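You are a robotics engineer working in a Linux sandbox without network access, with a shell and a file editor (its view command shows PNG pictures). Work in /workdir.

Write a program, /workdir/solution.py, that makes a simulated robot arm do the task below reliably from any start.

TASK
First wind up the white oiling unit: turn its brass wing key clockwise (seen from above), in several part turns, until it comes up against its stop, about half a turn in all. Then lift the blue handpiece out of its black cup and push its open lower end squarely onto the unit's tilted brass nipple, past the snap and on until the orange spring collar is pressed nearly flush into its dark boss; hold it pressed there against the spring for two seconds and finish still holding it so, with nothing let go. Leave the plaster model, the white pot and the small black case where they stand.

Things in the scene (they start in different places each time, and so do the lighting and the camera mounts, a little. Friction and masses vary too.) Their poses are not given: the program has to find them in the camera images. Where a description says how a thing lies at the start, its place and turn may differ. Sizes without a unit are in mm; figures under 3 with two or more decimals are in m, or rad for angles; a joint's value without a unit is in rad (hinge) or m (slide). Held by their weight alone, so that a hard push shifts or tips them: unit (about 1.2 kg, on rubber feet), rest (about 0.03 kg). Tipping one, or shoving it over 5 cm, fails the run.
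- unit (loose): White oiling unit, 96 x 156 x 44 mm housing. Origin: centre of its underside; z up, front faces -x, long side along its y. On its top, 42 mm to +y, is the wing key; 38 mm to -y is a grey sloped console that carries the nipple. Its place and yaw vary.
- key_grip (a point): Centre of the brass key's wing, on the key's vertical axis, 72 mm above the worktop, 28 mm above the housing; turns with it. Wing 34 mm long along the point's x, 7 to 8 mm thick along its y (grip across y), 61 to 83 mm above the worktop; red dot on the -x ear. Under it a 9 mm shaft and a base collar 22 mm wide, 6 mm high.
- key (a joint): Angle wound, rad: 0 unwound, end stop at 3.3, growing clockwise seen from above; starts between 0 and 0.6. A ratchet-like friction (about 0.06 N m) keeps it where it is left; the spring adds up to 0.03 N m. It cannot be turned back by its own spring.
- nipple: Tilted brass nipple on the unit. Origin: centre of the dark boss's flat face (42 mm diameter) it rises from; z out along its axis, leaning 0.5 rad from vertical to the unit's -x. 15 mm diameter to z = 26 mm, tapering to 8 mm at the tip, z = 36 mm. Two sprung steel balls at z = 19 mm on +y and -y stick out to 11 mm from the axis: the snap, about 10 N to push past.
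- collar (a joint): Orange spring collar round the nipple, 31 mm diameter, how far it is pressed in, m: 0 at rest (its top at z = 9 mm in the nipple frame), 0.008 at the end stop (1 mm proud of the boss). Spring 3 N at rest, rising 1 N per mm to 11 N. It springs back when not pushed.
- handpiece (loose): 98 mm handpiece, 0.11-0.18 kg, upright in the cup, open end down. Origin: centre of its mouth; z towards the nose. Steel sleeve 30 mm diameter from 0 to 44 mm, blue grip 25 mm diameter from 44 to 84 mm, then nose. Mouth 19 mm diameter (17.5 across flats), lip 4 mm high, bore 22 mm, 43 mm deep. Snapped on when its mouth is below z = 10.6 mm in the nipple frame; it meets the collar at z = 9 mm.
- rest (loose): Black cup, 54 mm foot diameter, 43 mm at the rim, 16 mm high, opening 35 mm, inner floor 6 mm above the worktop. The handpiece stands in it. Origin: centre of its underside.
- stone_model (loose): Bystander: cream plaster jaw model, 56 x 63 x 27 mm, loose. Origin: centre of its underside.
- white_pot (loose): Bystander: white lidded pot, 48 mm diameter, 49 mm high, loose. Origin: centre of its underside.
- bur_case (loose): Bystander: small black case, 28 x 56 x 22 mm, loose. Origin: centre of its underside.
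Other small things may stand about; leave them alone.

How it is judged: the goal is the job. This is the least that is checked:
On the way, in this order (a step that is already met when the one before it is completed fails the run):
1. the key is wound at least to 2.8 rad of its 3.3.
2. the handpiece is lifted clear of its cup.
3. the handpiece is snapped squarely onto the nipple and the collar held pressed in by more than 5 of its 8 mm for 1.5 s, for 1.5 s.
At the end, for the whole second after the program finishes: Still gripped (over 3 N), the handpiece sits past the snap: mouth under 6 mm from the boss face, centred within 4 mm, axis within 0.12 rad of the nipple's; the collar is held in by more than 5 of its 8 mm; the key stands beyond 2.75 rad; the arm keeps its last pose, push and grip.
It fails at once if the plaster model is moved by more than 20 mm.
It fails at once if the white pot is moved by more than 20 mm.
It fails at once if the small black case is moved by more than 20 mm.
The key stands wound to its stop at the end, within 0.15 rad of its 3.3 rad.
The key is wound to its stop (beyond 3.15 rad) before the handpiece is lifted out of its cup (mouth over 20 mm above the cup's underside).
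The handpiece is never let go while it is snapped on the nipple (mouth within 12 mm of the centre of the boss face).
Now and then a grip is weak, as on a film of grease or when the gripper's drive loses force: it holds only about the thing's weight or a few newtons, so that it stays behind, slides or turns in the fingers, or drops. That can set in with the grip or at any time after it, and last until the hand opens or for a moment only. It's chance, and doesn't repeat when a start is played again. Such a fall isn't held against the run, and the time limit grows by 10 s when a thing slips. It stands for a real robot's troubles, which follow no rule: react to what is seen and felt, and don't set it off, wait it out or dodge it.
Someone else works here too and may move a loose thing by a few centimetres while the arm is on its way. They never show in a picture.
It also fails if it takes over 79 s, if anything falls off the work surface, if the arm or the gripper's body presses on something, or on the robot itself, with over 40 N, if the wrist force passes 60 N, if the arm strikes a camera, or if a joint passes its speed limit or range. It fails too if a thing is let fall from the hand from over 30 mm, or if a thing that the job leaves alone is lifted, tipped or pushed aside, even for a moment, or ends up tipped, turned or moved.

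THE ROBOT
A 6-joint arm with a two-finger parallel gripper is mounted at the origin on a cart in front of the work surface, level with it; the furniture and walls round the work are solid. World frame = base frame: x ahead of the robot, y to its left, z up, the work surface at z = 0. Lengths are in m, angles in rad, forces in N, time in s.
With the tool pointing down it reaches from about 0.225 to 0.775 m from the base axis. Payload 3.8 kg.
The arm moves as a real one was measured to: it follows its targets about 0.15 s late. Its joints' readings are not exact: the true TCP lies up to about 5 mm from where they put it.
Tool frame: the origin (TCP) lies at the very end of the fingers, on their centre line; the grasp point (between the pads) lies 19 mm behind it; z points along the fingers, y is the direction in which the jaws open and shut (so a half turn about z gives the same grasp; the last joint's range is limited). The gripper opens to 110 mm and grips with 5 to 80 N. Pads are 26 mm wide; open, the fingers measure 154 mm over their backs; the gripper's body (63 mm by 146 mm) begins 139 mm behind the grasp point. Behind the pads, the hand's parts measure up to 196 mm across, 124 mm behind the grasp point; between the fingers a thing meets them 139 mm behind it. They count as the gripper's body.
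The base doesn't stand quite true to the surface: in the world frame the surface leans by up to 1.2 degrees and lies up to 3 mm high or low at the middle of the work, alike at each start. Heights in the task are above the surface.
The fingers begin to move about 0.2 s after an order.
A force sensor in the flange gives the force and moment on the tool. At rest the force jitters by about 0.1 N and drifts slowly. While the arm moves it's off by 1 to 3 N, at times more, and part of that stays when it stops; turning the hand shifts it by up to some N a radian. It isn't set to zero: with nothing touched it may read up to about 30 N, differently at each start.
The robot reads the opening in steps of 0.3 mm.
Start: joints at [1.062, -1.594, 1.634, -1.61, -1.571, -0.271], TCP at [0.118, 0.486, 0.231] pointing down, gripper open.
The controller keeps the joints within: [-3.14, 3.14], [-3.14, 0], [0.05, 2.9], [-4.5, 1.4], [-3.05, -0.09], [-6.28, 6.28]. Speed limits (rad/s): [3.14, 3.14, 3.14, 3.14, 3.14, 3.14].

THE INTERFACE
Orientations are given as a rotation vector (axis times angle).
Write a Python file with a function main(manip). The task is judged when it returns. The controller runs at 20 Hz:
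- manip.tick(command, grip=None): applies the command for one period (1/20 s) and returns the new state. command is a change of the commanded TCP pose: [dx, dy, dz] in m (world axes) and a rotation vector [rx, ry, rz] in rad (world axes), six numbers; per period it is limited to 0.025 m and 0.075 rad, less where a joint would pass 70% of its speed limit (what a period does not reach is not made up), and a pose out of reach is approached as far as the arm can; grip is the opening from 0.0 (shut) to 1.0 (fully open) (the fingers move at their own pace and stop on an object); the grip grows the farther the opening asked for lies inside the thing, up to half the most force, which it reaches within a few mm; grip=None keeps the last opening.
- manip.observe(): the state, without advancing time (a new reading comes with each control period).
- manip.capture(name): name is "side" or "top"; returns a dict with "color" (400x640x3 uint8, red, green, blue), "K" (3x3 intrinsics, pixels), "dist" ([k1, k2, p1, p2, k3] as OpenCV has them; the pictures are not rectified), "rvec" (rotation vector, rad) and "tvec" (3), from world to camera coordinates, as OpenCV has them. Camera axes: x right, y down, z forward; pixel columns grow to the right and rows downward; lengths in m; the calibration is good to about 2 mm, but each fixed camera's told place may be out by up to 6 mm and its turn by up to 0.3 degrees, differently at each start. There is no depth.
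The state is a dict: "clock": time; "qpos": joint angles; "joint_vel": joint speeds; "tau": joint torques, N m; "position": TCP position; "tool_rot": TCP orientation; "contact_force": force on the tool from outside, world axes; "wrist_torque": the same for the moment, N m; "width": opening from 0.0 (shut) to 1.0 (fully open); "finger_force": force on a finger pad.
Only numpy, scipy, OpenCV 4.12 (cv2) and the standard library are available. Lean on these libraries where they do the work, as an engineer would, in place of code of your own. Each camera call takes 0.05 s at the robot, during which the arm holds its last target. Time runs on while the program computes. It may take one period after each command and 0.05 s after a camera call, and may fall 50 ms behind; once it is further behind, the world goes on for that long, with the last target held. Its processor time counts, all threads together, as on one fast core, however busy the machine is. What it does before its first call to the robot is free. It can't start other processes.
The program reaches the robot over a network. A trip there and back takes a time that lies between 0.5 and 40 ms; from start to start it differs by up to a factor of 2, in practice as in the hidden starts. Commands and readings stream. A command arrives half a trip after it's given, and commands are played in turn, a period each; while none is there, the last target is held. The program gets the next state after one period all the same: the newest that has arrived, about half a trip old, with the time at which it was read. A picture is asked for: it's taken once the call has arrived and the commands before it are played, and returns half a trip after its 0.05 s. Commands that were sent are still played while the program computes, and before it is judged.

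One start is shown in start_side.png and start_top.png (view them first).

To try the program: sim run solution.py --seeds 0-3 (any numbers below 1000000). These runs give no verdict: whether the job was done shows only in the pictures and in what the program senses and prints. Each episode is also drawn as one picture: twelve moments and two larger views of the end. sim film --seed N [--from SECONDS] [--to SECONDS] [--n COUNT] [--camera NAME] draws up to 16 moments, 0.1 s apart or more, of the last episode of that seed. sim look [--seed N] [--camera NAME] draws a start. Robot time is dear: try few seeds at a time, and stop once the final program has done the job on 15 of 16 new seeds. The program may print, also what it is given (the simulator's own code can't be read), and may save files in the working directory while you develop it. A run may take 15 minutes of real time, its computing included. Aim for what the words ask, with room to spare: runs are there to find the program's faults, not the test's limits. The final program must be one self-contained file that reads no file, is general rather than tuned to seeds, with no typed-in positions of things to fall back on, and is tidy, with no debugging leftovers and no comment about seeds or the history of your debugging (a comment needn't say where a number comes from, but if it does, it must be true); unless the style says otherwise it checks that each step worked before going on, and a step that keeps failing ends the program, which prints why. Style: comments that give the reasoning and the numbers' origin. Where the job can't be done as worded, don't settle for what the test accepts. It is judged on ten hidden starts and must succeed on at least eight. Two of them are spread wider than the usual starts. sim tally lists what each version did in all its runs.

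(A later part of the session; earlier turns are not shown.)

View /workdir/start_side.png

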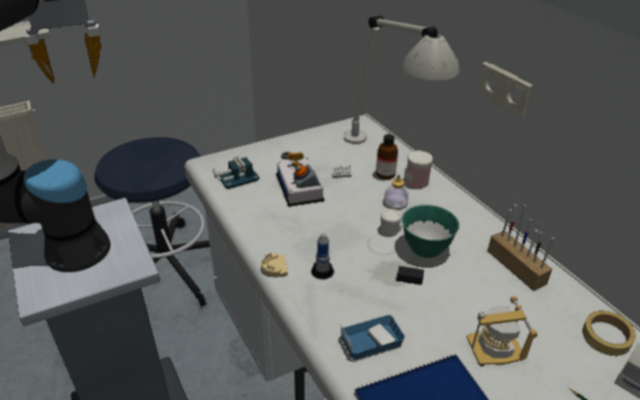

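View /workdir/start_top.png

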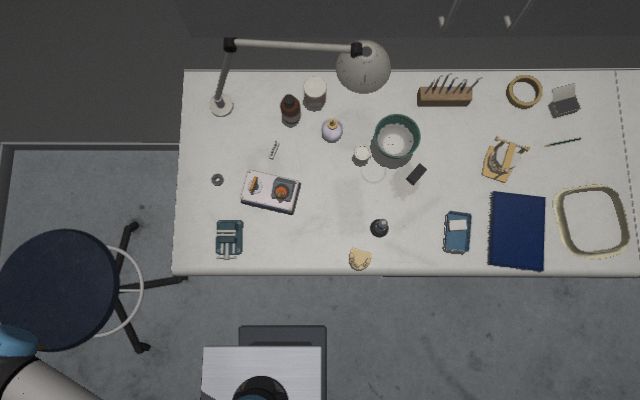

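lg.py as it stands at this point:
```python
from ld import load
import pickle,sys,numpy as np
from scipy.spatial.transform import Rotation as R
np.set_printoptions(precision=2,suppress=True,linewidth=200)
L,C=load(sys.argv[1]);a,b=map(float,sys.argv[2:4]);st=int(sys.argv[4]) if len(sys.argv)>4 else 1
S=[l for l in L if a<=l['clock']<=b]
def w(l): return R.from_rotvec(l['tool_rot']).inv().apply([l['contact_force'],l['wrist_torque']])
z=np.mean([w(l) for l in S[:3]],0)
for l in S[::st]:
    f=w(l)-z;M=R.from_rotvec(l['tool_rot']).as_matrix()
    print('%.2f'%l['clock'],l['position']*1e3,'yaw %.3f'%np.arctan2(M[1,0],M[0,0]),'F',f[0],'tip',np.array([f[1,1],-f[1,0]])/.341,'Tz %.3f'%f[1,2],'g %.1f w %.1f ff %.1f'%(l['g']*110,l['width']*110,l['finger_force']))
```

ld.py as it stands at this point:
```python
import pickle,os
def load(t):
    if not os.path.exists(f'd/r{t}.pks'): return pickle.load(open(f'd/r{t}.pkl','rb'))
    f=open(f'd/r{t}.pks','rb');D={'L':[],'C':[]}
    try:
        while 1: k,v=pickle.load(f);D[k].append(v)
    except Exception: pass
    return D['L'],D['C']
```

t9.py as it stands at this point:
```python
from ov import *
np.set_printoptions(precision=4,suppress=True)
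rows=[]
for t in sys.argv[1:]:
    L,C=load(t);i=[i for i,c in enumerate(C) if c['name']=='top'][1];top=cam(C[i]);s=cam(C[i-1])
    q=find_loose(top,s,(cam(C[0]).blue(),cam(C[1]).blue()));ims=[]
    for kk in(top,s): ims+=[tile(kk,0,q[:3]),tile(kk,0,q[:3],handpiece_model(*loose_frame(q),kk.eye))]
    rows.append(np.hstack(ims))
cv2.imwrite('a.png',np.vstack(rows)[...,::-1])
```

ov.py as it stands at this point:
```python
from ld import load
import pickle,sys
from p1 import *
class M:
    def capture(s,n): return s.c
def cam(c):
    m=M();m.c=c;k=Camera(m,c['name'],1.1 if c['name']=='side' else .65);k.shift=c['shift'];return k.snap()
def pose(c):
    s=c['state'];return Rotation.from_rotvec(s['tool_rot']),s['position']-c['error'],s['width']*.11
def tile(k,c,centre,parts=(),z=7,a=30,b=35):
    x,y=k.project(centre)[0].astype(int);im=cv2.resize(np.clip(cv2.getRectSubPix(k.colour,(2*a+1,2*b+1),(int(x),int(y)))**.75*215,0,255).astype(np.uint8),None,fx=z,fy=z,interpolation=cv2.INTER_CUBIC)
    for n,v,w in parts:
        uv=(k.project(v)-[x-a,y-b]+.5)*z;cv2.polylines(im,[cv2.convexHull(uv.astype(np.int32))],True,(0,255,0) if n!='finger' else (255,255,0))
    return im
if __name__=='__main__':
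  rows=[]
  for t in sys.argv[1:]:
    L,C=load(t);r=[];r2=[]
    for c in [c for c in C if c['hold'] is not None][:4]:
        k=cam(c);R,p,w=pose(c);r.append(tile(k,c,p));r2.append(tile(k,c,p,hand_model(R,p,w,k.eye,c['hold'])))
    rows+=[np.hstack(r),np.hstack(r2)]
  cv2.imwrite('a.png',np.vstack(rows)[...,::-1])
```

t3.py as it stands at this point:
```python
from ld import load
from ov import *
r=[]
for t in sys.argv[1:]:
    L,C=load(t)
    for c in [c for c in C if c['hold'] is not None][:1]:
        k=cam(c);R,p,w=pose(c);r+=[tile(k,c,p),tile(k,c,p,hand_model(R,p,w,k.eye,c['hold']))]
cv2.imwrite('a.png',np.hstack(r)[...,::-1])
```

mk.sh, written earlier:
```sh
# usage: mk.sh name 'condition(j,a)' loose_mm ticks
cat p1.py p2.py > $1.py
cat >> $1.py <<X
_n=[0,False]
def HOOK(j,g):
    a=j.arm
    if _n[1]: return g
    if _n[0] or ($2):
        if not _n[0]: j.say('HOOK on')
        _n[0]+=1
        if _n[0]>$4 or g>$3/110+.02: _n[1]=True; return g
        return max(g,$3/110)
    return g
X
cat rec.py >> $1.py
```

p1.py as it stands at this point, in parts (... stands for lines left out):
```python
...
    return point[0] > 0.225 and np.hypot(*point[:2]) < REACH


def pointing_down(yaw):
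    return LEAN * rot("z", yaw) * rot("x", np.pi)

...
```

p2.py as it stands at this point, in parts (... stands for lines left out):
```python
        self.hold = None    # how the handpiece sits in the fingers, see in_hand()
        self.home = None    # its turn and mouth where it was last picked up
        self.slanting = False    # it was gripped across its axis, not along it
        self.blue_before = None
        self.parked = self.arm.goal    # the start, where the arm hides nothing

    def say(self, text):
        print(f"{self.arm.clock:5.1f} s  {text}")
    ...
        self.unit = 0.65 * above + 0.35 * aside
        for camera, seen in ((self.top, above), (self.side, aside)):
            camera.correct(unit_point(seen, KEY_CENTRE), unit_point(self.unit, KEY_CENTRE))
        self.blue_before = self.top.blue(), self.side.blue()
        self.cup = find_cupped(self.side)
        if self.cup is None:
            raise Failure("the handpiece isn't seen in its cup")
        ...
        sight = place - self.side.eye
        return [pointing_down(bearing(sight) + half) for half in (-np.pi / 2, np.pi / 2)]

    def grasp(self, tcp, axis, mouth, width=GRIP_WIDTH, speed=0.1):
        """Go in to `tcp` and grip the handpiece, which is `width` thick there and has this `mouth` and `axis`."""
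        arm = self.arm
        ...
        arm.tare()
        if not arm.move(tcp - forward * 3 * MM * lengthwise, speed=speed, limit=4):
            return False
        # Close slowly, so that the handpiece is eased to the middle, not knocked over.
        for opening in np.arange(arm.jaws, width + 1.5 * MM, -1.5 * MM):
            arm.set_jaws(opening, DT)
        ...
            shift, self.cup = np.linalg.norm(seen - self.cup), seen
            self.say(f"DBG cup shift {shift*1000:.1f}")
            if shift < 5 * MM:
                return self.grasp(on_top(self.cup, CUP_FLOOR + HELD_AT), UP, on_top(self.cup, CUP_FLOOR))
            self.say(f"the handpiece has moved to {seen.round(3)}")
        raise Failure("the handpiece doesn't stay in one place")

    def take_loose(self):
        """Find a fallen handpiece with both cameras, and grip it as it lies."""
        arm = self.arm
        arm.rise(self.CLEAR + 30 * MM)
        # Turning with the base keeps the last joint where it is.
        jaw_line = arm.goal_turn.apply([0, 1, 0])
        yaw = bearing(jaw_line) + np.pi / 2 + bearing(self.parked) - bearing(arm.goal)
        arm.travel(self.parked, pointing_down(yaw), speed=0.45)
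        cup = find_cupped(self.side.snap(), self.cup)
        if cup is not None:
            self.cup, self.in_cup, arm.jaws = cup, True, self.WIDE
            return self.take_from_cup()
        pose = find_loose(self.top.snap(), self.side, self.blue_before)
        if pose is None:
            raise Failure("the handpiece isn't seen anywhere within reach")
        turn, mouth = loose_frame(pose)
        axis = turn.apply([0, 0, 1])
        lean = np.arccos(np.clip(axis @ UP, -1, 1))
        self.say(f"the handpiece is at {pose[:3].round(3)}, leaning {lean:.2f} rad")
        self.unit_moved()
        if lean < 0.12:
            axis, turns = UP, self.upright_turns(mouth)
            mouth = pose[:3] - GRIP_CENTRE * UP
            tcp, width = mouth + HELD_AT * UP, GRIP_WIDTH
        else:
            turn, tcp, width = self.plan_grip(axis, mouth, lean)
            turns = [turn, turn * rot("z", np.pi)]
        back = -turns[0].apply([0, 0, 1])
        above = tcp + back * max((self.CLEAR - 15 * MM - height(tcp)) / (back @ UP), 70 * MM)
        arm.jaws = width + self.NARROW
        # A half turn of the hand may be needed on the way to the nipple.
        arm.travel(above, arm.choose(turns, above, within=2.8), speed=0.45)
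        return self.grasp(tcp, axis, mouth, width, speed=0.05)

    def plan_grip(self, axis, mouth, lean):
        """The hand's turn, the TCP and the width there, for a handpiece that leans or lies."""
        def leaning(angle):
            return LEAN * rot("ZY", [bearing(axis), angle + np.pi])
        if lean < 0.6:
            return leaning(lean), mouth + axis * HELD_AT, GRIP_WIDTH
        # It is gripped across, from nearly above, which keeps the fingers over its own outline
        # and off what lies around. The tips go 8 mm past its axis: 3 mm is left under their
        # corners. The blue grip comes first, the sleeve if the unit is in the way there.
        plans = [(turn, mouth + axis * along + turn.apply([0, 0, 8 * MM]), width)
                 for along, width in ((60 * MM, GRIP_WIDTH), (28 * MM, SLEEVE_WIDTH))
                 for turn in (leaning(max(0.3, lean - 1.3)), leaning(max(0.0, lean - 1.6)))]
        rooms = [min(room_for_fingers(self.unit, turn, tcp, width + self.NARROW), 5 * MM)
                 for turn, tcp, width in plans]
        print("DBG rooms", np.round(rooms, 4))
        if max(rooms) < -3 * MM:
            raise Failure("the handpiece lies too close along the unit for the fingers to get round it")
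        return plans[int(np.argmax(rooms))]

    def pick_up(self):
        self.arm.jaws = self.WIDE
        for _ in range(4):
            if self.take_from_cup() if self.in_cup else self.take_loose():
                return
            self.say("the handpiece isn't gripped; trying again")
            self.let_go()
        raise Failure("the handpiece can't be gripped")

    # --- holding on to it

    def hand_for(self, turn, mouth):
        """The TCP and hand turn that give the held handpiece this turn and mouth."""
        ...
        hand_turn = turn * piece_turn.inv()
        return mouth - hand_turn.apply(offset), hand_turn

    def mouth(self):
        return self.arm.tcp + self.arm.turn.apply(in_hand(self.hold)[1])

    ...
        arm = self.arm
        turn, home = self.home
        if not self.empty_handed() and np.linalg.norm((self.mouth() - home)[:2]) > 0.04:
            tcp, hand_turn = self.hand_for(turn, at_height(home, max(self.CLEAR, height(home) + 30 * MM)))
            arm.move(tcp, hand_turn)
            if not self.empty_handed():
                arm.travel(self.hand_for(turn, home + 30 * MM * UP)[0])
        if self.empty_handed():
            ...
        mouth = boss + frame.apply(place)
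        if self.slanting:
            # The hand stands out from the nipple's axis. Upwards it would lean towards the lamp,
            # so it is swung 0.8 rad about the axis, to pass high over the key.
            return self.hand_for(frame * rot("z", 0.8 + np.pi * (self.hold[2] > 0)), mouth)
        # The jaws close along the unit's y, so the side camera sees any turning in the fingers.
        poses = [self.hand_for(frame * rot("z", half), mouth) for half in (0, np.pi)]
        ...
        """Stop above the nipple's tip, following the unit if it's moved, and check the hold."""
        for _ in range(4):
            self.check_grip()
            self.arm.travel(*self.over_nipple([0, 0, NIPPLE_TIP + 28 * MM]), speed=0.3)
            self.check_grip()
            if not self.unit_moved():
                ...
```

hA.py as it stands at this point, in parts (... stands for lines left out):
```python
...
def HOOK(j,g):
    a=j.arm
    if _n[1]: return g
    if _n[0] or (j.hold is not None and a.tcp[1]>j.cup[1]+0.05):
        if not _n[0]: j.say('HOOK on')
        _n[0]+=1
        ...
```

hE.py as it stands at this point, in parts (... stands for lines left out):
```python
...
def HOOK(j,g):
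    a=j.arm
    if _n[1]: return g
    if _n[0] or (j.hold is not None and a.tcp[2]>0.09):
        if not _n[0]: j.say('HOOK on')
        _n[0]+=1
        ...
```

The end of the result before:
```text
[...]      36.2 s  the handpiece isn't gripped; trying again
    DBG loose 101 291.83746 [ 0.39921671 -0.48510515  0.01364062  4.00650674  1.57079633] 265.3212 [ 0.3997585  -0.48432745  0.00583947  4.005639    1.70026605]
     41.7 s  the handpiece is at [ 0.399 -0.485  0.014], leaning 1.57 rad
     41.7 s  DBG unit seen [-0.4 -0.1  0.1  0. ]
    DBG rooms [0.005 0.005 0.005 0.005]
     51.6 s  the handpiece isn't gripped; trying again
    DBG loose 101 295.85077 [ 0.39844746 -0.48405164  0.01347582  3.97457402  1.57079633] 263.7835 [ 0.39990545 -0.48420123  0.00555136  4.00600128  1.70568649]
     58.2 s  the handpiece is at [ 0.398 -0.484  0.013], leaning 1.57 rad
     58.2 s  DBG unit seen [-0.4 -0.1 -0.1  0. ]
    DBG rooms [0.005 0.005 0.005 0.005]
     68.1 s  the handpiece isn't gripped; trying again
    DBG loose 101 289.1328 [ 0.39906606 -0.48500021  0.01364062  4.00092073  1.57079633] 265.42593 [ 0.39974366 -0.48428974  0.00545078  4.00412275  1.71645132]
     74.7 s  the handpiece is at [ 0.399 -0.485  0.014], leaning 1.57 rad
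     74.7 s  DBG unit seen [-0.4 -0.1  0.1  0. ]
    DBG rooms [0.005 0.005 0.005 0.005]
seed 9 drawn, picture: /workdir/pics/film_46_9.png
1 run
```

```bash
cd /workdir; python3 lg.py 30532 49.6 52 3 | cut -c1-130; python3 - <<'E'
from ld import *
import numpy as np
from scipy.spatial.transform import Rotation as R
L,C=load('29729')
for l in L[-60::6]: print(l['clock'].__round__(2),l['qpos'].round(2),l['position'].round(3),(l['position']-R.from_rotvec(l['tool_rot']).apply([0,0,.341])).round(3))
E
python3 t9.py 30532
```

View /workdir/pics/film_46_9.png

```text
49.63 [ 382.46 -502.97  100.91] yaw 0.869 F [0.05 0.13 0.28] tip [-0.01 -0.03] Tz -0.007 g 37.0 w 36.9 ff 0.0
49.78 [ 383.68 -501.68   95.39] yaw 0.869 F [-0.29  0.25  0.21] tip [ 0.01 -0.01] Tz -0.010 g 37.0 w 36.9 ff 0.0
49.93 [ 385.02 -500.23   89.34] yaw 0.869 F [-0.43  0.41 -0.18] tip [-0.  0.] Tz -0.008 g 37.0 w 36.9 ff 0.0
50.08 [ 386.46 -498.66   82.89] yaw 0.869 F [-0.48  0.29  0.17] tip [ 0.03 -0.01] Tz -0.010 g 37.0 w 36.9 ff 0.0
50.23 [ 387.97 -497.05   76.14] yaw 0.869 F [ 0.23  0.38 -0.16] tip [ 0.   -0.03] Tz -0.008 g 37.0 w 36.9 ff 0.0
50.38 [ 389.52 -495.37   69.19] yaw 0.869 F [ 0.29  0.27 -0.01] tip [ 0.02 -0.05] Tz 0.005 g 37.0 w 36.9 ff 0.0
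50.53 [ 391.05 -493.69   62.13] yaw 0.869 F [-0.25  0.24 -0.36] tip [0.02 0.  ] Tz -0.001 g 37.0 w 36.9 ff 0.0
50.68 [ 392.66 -491.99   55.1 ] yaw 0.869 F [ 0.19  0.14 -0.14] tip [ 0.01 -0.04] Tz 0.004 g 37.0 w 36.9 ff 0.0
50.83 [ 394.19 -490.3    48.12] yaw 0.869 F [ 0.24 -0.03 -0.22] tip [ 0.03 -0.  ] Tz 0.002 g 37.0 w 36.9 ff 0.0
50.98 [ 395.72 -488.65   41.35] yaw 0.869 F [0.1  0.32 0.11] tip [ 0.01 -0.02] Tz -0.002 g 37.0 w 36.9 ff 0.0
51.13 [ 397.14 -487.17   34.93] yaw 0.869 F [-0.24  0.18 -0.14] tip [ 0.04 -0.01] Tz 0.004 g 37.0 w 36.9 ff 0.0
51.28 [ 398.49 -485.7    28.89] yaw 0.869 F [0.17 0.82 0.04] tip [ 0.05 -0.02] Tz 0.008 g 37.0 w 36.9 ff 0.0
51.43 [ 399.7  -484.32   23.31] yaw 0.869 F [ 0.45  0.03 -0.26] tip [ 0.04 -0.02] Tz 0.008 g 37.0 w 36.9 ff 0.0
51.58 [ 400.49 -483.22   18.53] yaw 0.869 F [ 0.73 -6.72 -9.81] tip [ 0.25 -5.94] Tz 0.061 g 37.0 w 36.9 ff 5.3
51.73 [ 400.1  -483.01   18.56] yaw 0.869 F [-0.26 -5.96 -2.73] tip [-0.3  -6.04] Tz 0.059 g 38.0 w 36.9 ff 3.3
51.88 [ 399.9  -483.09   19.51] yaw 0.869 F [-0.35 -5.31 -0.46] tip [-0.28 -5.32] Tz 0.059 g 38.0 w 37.9 ff 2.5
46.86 [-0.55 -1.29  1.88 -2.18 -1.56  1.75] [ 0.54  -0.169  0.012] [ 0.533 -0.17   0.352]
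47.16 [-0.55 -1.32  1.86 -2.12 -1.56  1.75] [ 0.54  -0.169  0.034] [ 0.533 -0.171  0.375]
47.46 [-0.55 -1.32  1.85 -2.11 -1.56  1.75] [ 0.54  -0.169  0.039] [ 0.533 -0.17   0.38 ]
47.76 [-0.55 -1.35  1.82 -2.05 -1.56  1.75] [ 0.539 -0.169  0.062] [ 0.532 -0.171  0.403]
48.06 [-0.55 -1.42  1.7  -1.87 -1.56  1.75] [ 0.538 -0.17   0.133] [ 0.531 -0.171  0.474]
48.36 [-0.56 -1.44  1.61 -1.75 -1.56  1.75] [ 0.537 -0.17   0.179] [ 0.53  -0.171  0.52 ]
48.66 [-0.55 -1.42  1.56 -1.69 -1.56  1.69] [ 0.535 -0.167  0.182] [ 0.54  -0.177  0.523]
48.96 [-0.55 -1.34  1.45 -1.54 -1.56  1.54] [ 0.53  -0.162  0.182] [ 0.57  -0.189  0.519]
49.26 [-0.52 -1.21  1.28 -1.32 -1.6   1.34] [ 0.524 -0.153  0.182] [ 0.618 -0.196  0.507]
49.56 [-0.46 -1.06  1.07 -1.08 -1.67  1.11] [ 0.515 -0.142  0.182] [ 0.676 -0.184  0.48 ]
DBG loose 101 291.83746 [ 0.3992 -0.4851  0.0136  4.0065  1.5708] 265.3212 [ 0.3998 -0.4843  0.0058  4.0056  1.7003]
```

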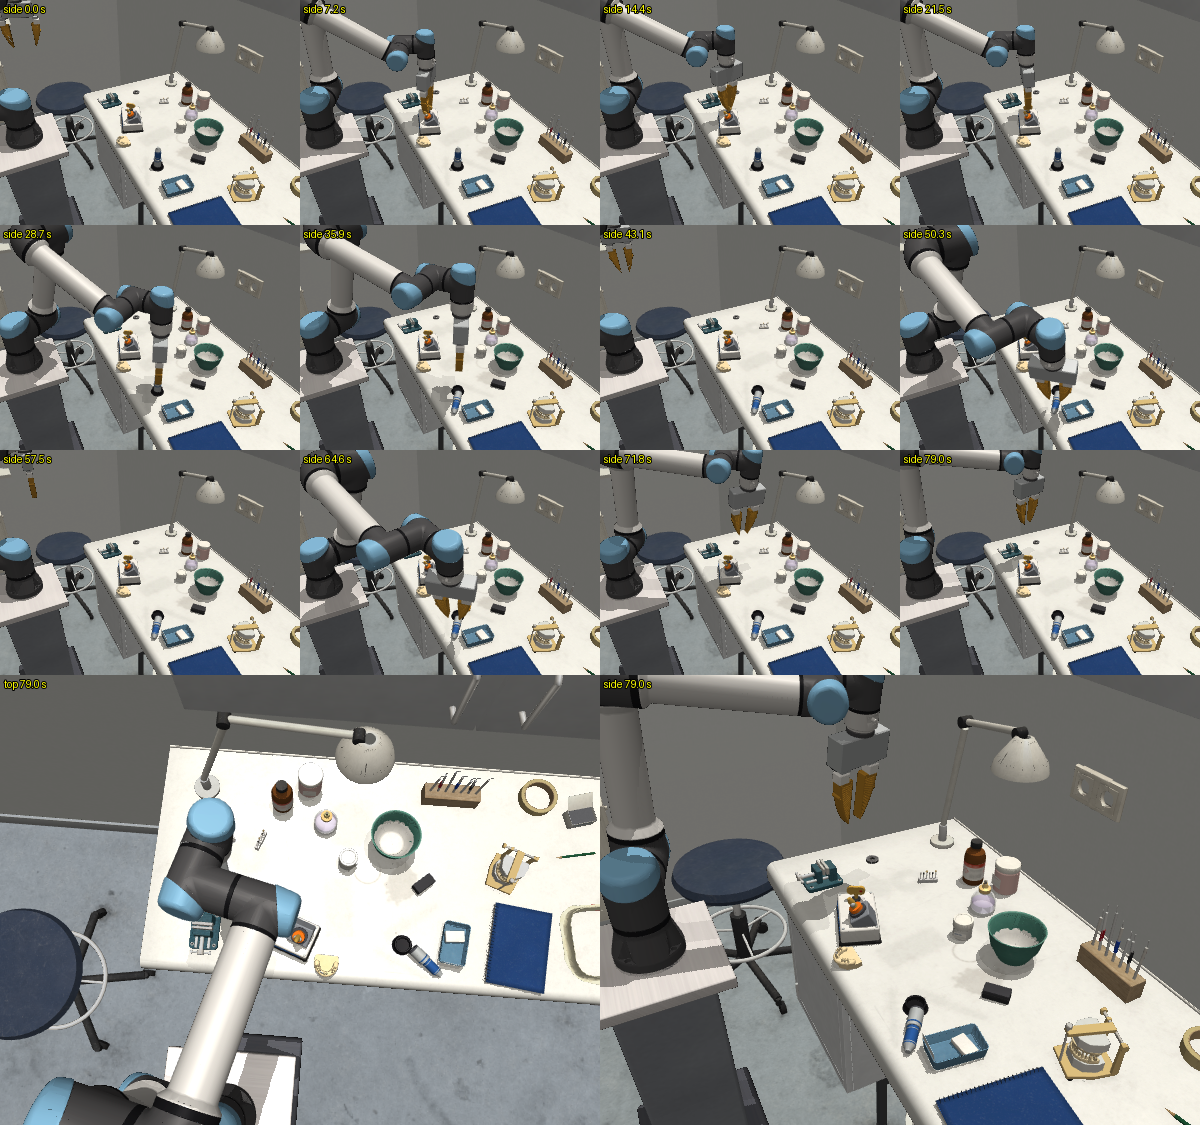

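```bash
cd /workdir; python3 - <<'E'
s=open('p1.py').read()
s=s.replace('''def pointing_down(yaw):''','''def upright(turn):
    """The hand's turn nearest to `turn` that points straight down."""
    return Rotation.align_vectors([-UP], [turn.apply([0, 0, 1])])[0] * turn


def pointing_down(yaw):''')
open('p1.py','w').write(s)
s=open('p2.py').read()
i=s.index("    def take_loose(");j=s.index("    def pick_up(")
s=s[:i]+'''    def take_loose(self):
        """Find a fallen handpiece with both cameras, and grip it as it lies."""
        arm = self.arm
        arm.move(at_height(arm.goal, max(height(arm.goal), self.CLEAR + 30 * MM)), upright(arm.goal_turn))
        # Turning with the base keeps the last joint where it is.
        arm.travel(self.aside, rot("z", bearing(self.aside) - bearing(arm.goal)) * arm.goal_turn, speed=0.45)
        cup = find_cupped(self.side.snap(), self.cup)
        if cup is not None:
            self.cup, self.in_cup, arm.jaws = cup, True, self.WIDE
            return self.take_from_cup()
        pose = find_loose(self.top.snap(), self.side, self.blue_before)
        if pose is None:
            raise Failure("the handpiece isn't seen anywhere within reach")
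        self.unit_moved()
        axis = loose_frame(pose)[0].apply([0, 0, 1])
        if axis @ UP > np.cos(0.12):    # it can only stand upright, not nearly so
            axis = UP
        self.say(f"the handpiece is at {pose[:3].round(3)}, its nose towards {axis.round(2)}")
        mouth = pose[:3] - GRIP_CENTRE * axis
        for turn, tcp, width in self.plan_grips(axis, mouth)[:3]:
            back = -turn.apply([0, 0, 1])
            above = tcp + back * max((self.CLEAR - 20 * MM - height(tcp)) / (back @ UP), 60 * MM)
            arm.jaws = width + self.NARROW
            # A half turn of the hand may be needed on the way to the nipple.
            arm.travel(above, arm.choose([turn, turn * rot("z", np.pi)], above, within=2.8), speed=0.45)
            arm.tare()
            if arm.move(tcp + 3 * MM * back * (back @ axis > 0.99), speed=0.06, limit=3):
                return self.grip_handpiece(tcp, axis, mouth, width)
            self.say("a finger has touched something; backing out")
            arm.move(above, speed=0.25)
        return False

    def plan_grips(self, axis, mouth):
        """Grips (hand's turn, TCP, thickness there) on a handpiece out of its cup, the best first."""
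        lean = np.arccos(min(axis @ UP, 1))

        def leaning(angle):
            return LEAN * rot("ZY", [bearing(axis), angle + np.pi])
        if lean < 0.6:
            return [(leaning(lean) if lean > 0.1 else self.upright_turns(mouth)[0], mouth + axis * HELD_AT, GRIP_WIDTH)]
        # It is gripped across, from nearly above, which keeps the fingers over its own outline.
        # The tips go 8 mm past its axis: 3 mm is left under their corners. The blue grip
        # comes first; the sleeve serves if something is in the way there.
        plans = [(turn, mouth + axis * along + turn.apply([0, 0, 8 * MM]), width)
                 for turn in (leaning(max(0.3, lean - 1.3)), leaning(max(0.0, lean - 1.6)))
                 for along, width in ((60 * MM, GRIP_WIDTH), (28 * MM, SLEEVE_WIDTH))]

        def room(plan):
            return room_for_fingers(self.unit, plan[0], plan[1], plan[2] + self.NARROW)

        def clutter(plan):
            """Whether the first picture from above showed anything but worktop under the fingers."""
            turn, tcp, width = plan
            under = [(x, side * (width + self.NARROW + y) / 2, -10 * MM)
                     for x in (-12 * MM, 0, 12 * MM) for y in (0, 20 * MM) for side in (-1, 1)]
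            columns, rows = np.clip(self.top.project(tcp + turn.apply(under)), 0, [639, 399]).round().astype(int).T
            return int(np.sum(self.worktop_before[rows, columns].min(1) < 0.7))
        plans = [plan for plan in plans if room(plan) > -3 * MM]
        if not plans:
            raise Failure("the handpiece lies too close along the unit for the fingers to get round it")
        print("DBG plans", [(round(room(p), 3), clutter(p)) for p in plans])
        return sorted(plans, key=lambda plan: (room(plan) < 3 * MM, clutter(plan)))

'''+s[j:]
i=s.index("    def grasp(");j=s.index("        # Close slowly, so")
s=s[:i]+'''    def grip_handpiece(self, tcp, axis, mouth, width=GRIP_WIDTH):
        """Grip the handpiece at `tcp`, where it is `width` thick. Lengthwise, start 3 mm short of there."""
        arm = self.arm
        forward = arm.goal_turn.apply([0, 0, 1])
        lengthwise = forward @ axis < -0.99
'''+s[j:]
s=s.replace('''                return self.grasp(on_top(self.cup, CUP_FLOOR + HELD_AT), UP, on_top(self.cup, CUP_FLOOR))
''','''                mouth = on_top(self.cup, CUP_FLOOR)
                arm.tare()
                return (arm.move(mouth + (HELD_AT + 3 * MM) * UP, speed=0.1, limit=4)
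                        and self.grip_handpiece(mouth + HELD_AT * UP, UP, mouth))
''')
s=s.replace('''        self.parked = self.arm.goal    # the start, where the arm hides nothing
''','''        # A little nearer to the work than the start, the arm still hides none of it.
        self.aside = rot("z", -0.6).apply(self.arm.goal)
''').replace("        self.blue_before = None\n","        self.blue_before = self.worktop_before = None    # from the first pictures\n")
s=s.replace("        self.blue_before = self.top.blue(), self.side.blue()\n","        self.blue_before, self.worktop_before = (self.top.blue(), self.side.blue()), self.top.colour\n")
s=s.replace('''    def mouth(self):''','''    def carry(self, tcp, turn):
        """Take the handpiece to a pose above the work."""
        arm = self.arm
        if self.slanting and (turn * arm.goal_turn.inv()).magnitude() > 0.5:
            # Turned in one go, a far-leaning hand would swing the wrist out into the lamp.
            arm.move(arm.goal, upright(arm.goal_turn))
            arm.move(tcp, upright(turn), speed=0.3)
        arm.travel(tcp, turn, speed=0.3)

    def mouth(self):''')
s=s.replace('''            tcp, hand_turn = self.hand_for(turn, at_height(home, max(self.CLEAR, height(home) + 30 * MM)))
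            arm.move(tcp, hand_turn)
''','''            self.carry(*self.hand_for(turn, at_height(home, max(self.CLEAR, height(home) + 30 * MM))))
''')
s=s.replace("self.arm.travel(*self.over_nipple([0, 0, NIPPLE_TIP + 28 * MM]), speed=0.3)","self.carry(*self.over_nipple([0, 0, NIPPLE_TIP + 28 * MM]))")
s=s.replace("swung 0.8 rad","swung 0.9 rad").replace('rot("z", 0.8 + np.pi','rot("z", 0.9 + np.pi')
open('p2.py','w').write(s)
E
sh mk.sh hA 'j.hold is not None and a.tcp[1]>j.cup[1]+0.05' 24.95 8
sh mk.sh hE 'j.hold is not None and a.tcp[2]>0.09' 24.95 8
(sim run hA.py --seeds 6; sim run hE.py --seeds 9) | grep -vE "DBG (cupped|lid)|part turn|felt"
```

```text
seed 6: ran (74.66 s, 4.55 s of it while the program computed)
  peaks (forces smoothed over 0.04 s; joint_speed as a share of its limit): {'wrist_N': 13.66, 'joint_speed': 0.45}
  printed:
    log 29729
      0.0 s  unit at [ 0.5512 -0.0542 -0.1816  0.4611], handpiece at [ 0.4892 -0.4115]
      3.4 s  DBG unit seen [  0.4   0.7 -11.2   0. ]
      7.1 s  DBG unit seen [ 0.2  1.  -4.4  0. ]
     25.6 s  DBG cup shift 0.6
     28.9 s  DBG shoulder 1.0236520944635301
     29.5 s  DBG grip w 22.0 ff 40.0 F [ 0.2 -0.2 -1.3]
    DBG hold [  0.5  -2.4 -19.3] [-0.3  0.  -2.5] 2.3
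     30.3 s  the handpiece is lifted
     32.0 s  HOOK on
     33.7 s  the handpiece has left the fingers
    DBG loose 101 212.31036 [ 0.54276292 -0.16644878  0.01764632  0.83459656  1.57079633] 190.5166 [ 0.54613147 -0.16461115  0.02294316  0.76660164  1.3062226 ]
     36.7 s  DBG unit seen [-0.7 -0.  -2.5  0. ]
     36.7 s  the handpiece is at [ 0.543 -0.166  0.018], its nose towards [0.67 0.74 0.02]
    DBG plans [(np.float64(0.014), 0), (np.float64(0.006), 0), (np.float64(0.028), 0)]
     44.8 s  DBG grip w 27.5 ff 8.5 F [-0.1  0.3  0.8]
     44.8 s  the handpiece isn't gripped; trying again
    DBG loose 101 133.03134 [ 0.54486316 -0.16522466  0.01770699  4.08615482  1.57079633] 206.91675 [ 0.54597135 -0.16499161  0.02051938  0.7878131   1.38499526]
     49.0 s  DBG unit seen [-0.7  0.  -1.6  0. ]
     49.0 s  the handpiece is at [ 0.546 -0.165  0.021], its nose towards [0.69 0.7  0.2 ]
    DBG plans [(np.float64(0.01), 0), (np.float64(0.004), 0), (np.float64(0.023), 0)]
     57.1 s  DBG grip w 25.2 ff 39.9 F [0.  0.1 0.9]
     57.8 s  the handpiece is lifted
     63.4 s  DBG unit seen [-0.1  0.3 -2.3  0. ]
    DBG hold [    9.4   -16.2 -1281. ] [-8.5  0.  -8.5] 39.3
     73.3 s  DBG final [-0.1  0.4 -2.3] [-0.3  1.1 15.1]
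     73.3 s  done: holding it pressed on with 15 N, gripped with 40 N
seed 6 drawn, picture: /workdir/pics/film_47_6.png
1 run
seed 9: ran (66.2 s, 3.16 s of it while the program computed)
  peaks (forces smoothed over 0.04 s; joint_speed as a share of its limit): {'wrist_N': 13.68, 'joint_speed': 0.34}; upsets: ['unit was moved 22 mm at 2.4 s']
  printed:
    log 30532
      0.0 s  unit at [ 0.4759 -0.0971 -0.3444  0.3873], handpiece at [ 0.4487 -0.4096]
      3.1 s  DBG unit seen [-18.4 -10.4   8.    0. ]
      3.1 s  the unit has moved to [ 0.4574 -0.1075 -0.3364  0.3873]
      4.0 s  DBG unit seen [ 0.2 -0.1 -2.3  0. ]
      7.6 s  DBG unit seen [ 0.2 -0.  -1.1  0. ]
     25.9 s  DBG cup shift 0.8
     29.2 s  DBG shoulder 0.7279156646361437
     29.8 s  DBG grip w 22.0 ff 40.0 F [ 0.2  0.1 -0.7]
    DBG hold [  2.5  -5.  -81.2] [-1.1  0.  -5.1] -8.4
     30.5 s  the handpiece is lifted
     31.3 s  HOOK on
     31.6 s  the grip has gone weak
    DBG hold [  2.9   2.3 -70.9] [-0.2  0.   2.2] -31.0
     35.5 s  the handpiece isn't gripped; trying again
    DBG loose 101 301.53653 [ 0.39925883 -0.47021117  0.01364361  4.04197436  1.57079633] 311.0218 [ 0.39880414 -0.4716094   0.01191323  4.03663181  1.93775599]
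     40.1 s  DBG unit seen [-0.4 -0.1  0.3  0. ]
     40.1 s  the handpiece is at [ 0.399 -0.47   0.014], its nose towards [-0.62 -0.78 -0.02]
    DBG plans [(np.float64(0.256), 0), (np.float64(0.224), 0), (np.float64(0.247), 0), (np.float64(0.216), 0)]
     49.4 s  DBG grip w 21.7 ff 41.4 F [-0.  -0.1 -0.2]
     50.2 s  the handpiece is lifted
     54.6 s  DBG unit seen [ 0.1  0.2 -2.6  0. ]
    DBG hold [  17.3  -13.8 1460.5] [  4.2   0.  -18.7] 21.1
     64.8 s  DBG final [-0.2  1.2 -2.9] [ 0.6  0.7 15.2]
     64.8 s  done: holding it pressed on with 15 N, gripped with 43 N
seed 9 drawn, picture: /workdir/pics/film_48_9.png
1 run
```

View /workdir/pics/film_48_9.png

```bash
cd /workdir; python3 lg.py 29729 43.6 45.2 1 | cut -c1-130; cat > t3.py <<'E'
from ov import *
import types
rows=[]
for t in sys.argv[1:]:
    L,C=load(t);r=[]
    for c in C[-2:]:
        k=cam(c);R,p,w=pose(c);r+=[tile(k,c,p),tile(k,c,p,hand_model(R,p,w,k.eye,c['hold']))];print(c['hold'])
    rows.append(np.hstack(r))
cv2.imwrite('a.png',np.vstack(rows)[...,::-1])
E
python3 t3.py 29729 30532
```

View /workdir/a.png

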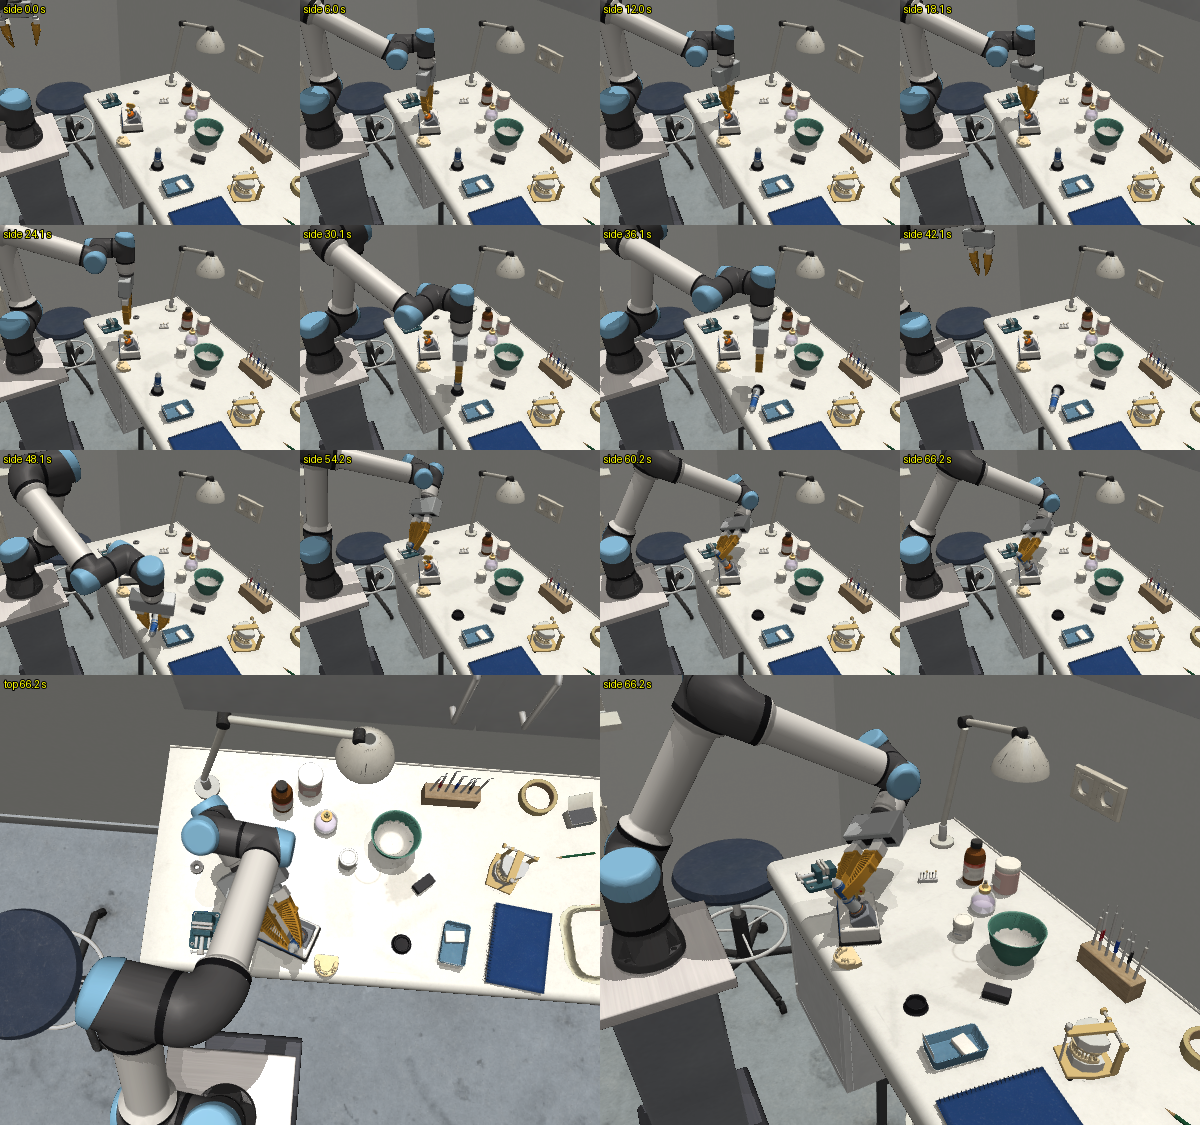

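```text
43.62 [ 517.62 -194.17   12.14] yaw 0.831 F [ 0.18 -0.1   0.18] tip [ 0.01 -0.02] Tz 0.007 g 42.0 w 42.1 ff 0.0
43.67 [ 517.47 -194.38   11.29] yaw 0.831 F [-0.    0.22 -0.02] tip [0.   0.01] Tz -0.005 g 42.0 w 42.1 ff 0.0
43.73 [ 517.32 -194.54   10.59] yaw 0.831 F [-0.18 -0.12 -0.16] tip [-0.01  0.01] Tz -0.002 g 42.0 w 42.1 ff 0.0
43.77 [ 517.24 -194.64   10.1 ] yaw 0.831 F [0.1  0.29 0.13] tip [-0.02  0.02] Tz 0.009 g 42.0 w 42.1 ff 0.0
43.83 [ 517.19 -194.74    9.79] yaw 0.831 F [0.02 0.05 0.05] tip [0.   0.03] Tz 0.006 g 40.5 w 42.1 ff 0.0
43.88 [ 517.17 -194.79    9.59] yaw 0.831 F [0.39 0.15 0.2 ] tip [-0.01  0.04] Tz 0.002 g 39.0 w 42.1 ff 0.0
43.92 [ 517.18 -194.82    9.52] yaw 0.831 F [ 0.09  0.13 -0.21] tip [0. 0.] Tz 0.001 g 37.5 w 42.1 ff 0.0
43.98 [ 517.14 -194.83    9.47] yaw 0.831 F [-0.04  0.18  0.03] tip [-0.03 -0.03] Tz -0.007 g 36.0 w 42.1 ff 0.0
44.02 [ 517.15 -194.82    9.41] yaw 0.831 F [-0.    0.21 -0.1 ] tip [-0.02  0.02] Tz -0.004 g 34.5 w 41.1 ff 0.0
44.08 [ 517.14 -194.82    9.41] yaw 0.831 F [0.03 0.53 0.42] tip [0.01 0.01] Tz -0.004 g 33.0 w 40.1 ff 0.0
44.12 [ 517.15 -194.83    9.41] yaw 0.831 F [0.06 0.28 0.01] tip [ 0.   -0.01] Tz -0.004 g 31.5 w 38.5 ff 0.0
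44.17 [ 517.16 -194.82    9.39] yaw 0.831 F [-0.05  0.34  0.09] tip [ 0.01 -0.01] Tz -0.008 g 31.5 w 37.2 ff 0.0
44.23 [ 517.12 -194.85    9.39] yaw 0.831 F [0.31 0.06 0.03] tip [-0.03 -0.02] Tz -0.003 g 31.5 w 35.6 ff 0.0
44.27 [ 517.14 -194.84    9.39] yaw 0.831 F [ 0.23  0.28 -0.02] tip [-0.01  0.02] Tz -0.014 g 22.0 w 34.3 ff 0.0
44.33 [ 517.14 -194.84    9.4 ] yaw 0.831 F [-0.13  0.08  0.1 ] tip [ 0.01 -0.02] Tz -0.006 g 22.0 w 32.7 ff 0.0
44.38 [ 517.14 -194.84    9.38] yaw 0.831 F [0.03 0.06 0.26] tip [ 0.   -0.02] Tz -0.005 g 22.0 w 32.0 ff 0.0
44.42 [ 517.13 -194.83    9.38] yaw 0.831 F [0.01 0.23 0.18] tip [0.02 0.02] Tz -0.004 g 22.0 w 31.7 ff 0.0
44.48 [ 517.1  -194.8     9.38] yaw 0.831 F [-0.25  2.22 -0.79] tip [-0.06  0.8 ] Tz 0.005 g 22.0 w 27.5 ff 7.4
44.52 [ 517.14 -194.82    9.38] yaw 0.831 F [-0.16  0.13 -0.19] tip [-0.02 -0.22] Tz 0.002 g 22.0 w 26.2 ff 40.0
44.58 [ 517.15 -194.81    9.39] yaw 0.831 F [ 0.   -0.02 -0.23] tip [-0.05 -0.24] Tz -0.004 g 22.0 w 26.2 ff 40.0
44.62 [ 517.14 -194.83    9.41] yaw 0.831 F [-0.21  0.07 -0.28] tip [-0.07 -0.21] Tz 0.001 g 22.0 w 26.2 ff 40.0
44.67 [ 517.14 -194.82    9.42] yaw 0.831 F [-0.08  0.08 -0.25] tip [-0.04 -0.27] Tz -0.012 g 22.0 w 26.9 ff 11.8
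44.73 [ 517.14 -194.81    9.4 ] yaw 0.831 F [-0.34 -0.03 -0.06] tip [-0.06 -0.29] Tz -0.007 g 22.0 w 27.5 ff 8.8
44.77 [ 517.11 -194.79    9.39] yaw 0.831 F [-0.05  0.12 -0.4 ] tip [-0.02 -0.29] Tz 0.003 g 22.0 w 27.5 ff 8.5
44.83 [ 517.15 -194.81    9.41] yaw 0.831 F [-0.1   0.01 -0.17] tip [-0.03 -0.29] Tz -0.001 g 38.0 w 27.5 ff 8.5
44.88 [ 517.13 -194.83    9.41] yaw 0.831 F [ 0.09  0.02 -0.16] tip [-0.03 -0.29] Tz -0.004 g 38.0 w 27.5 ff 8.4
44.92 [ 517.12 -194.82    9.39] yaw 0.831 F [ 0.14 -0.08 -0.24] tip [-0.04 -0.32] Tz -0.010 g 38.0 w 27.5 ff 8.4
44.98 [ 517.13 -194.79    9.4 ] yaw 0.831 F [-0.12  0.15 -0.26] tip [-0.06 -0.25] Tz -0.013 g 38.0 w 27.5 ff 8.4
45.02 [ 517.14 -194.82    9.4 ] yaw 0.831 F [0.08 0.46 0.25] tip [-0.02  0.02] Tz 0.011 g 38.0 w 31.7 ff 0.0
45.08 [ 517.15 -194.8     9.41] yaw 0.831 F [ 0.17  0.45 -0.02] tip [-0.01  0.05] Tz -0.008 g 38.0 w 35.9 ff 0.0
45.12 [ 517.12 -194.82    9.37] yaw 0.831 F [-0.11  0.39  0.01] tip [-0.02  0.01] Tz -0.003 g 38.0 w 37.2 ff 0.0
45.17 [ 517.15 -194.84    9.42] yaw 0.831 F [-0.08  0.46  0.02] tip [0.   0.03] Tz 0.002 g 38.0 w 37.9 ff 0.0
[ 0.01459093 -0.01570412 -1.08499476]
[ 0.00935855 -0.01617129 -1.28102625]
[ 0.01480772 -0.00341944  1.27079633]
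[ 0.01727927 -0.01381976  1.4604508 ]
```

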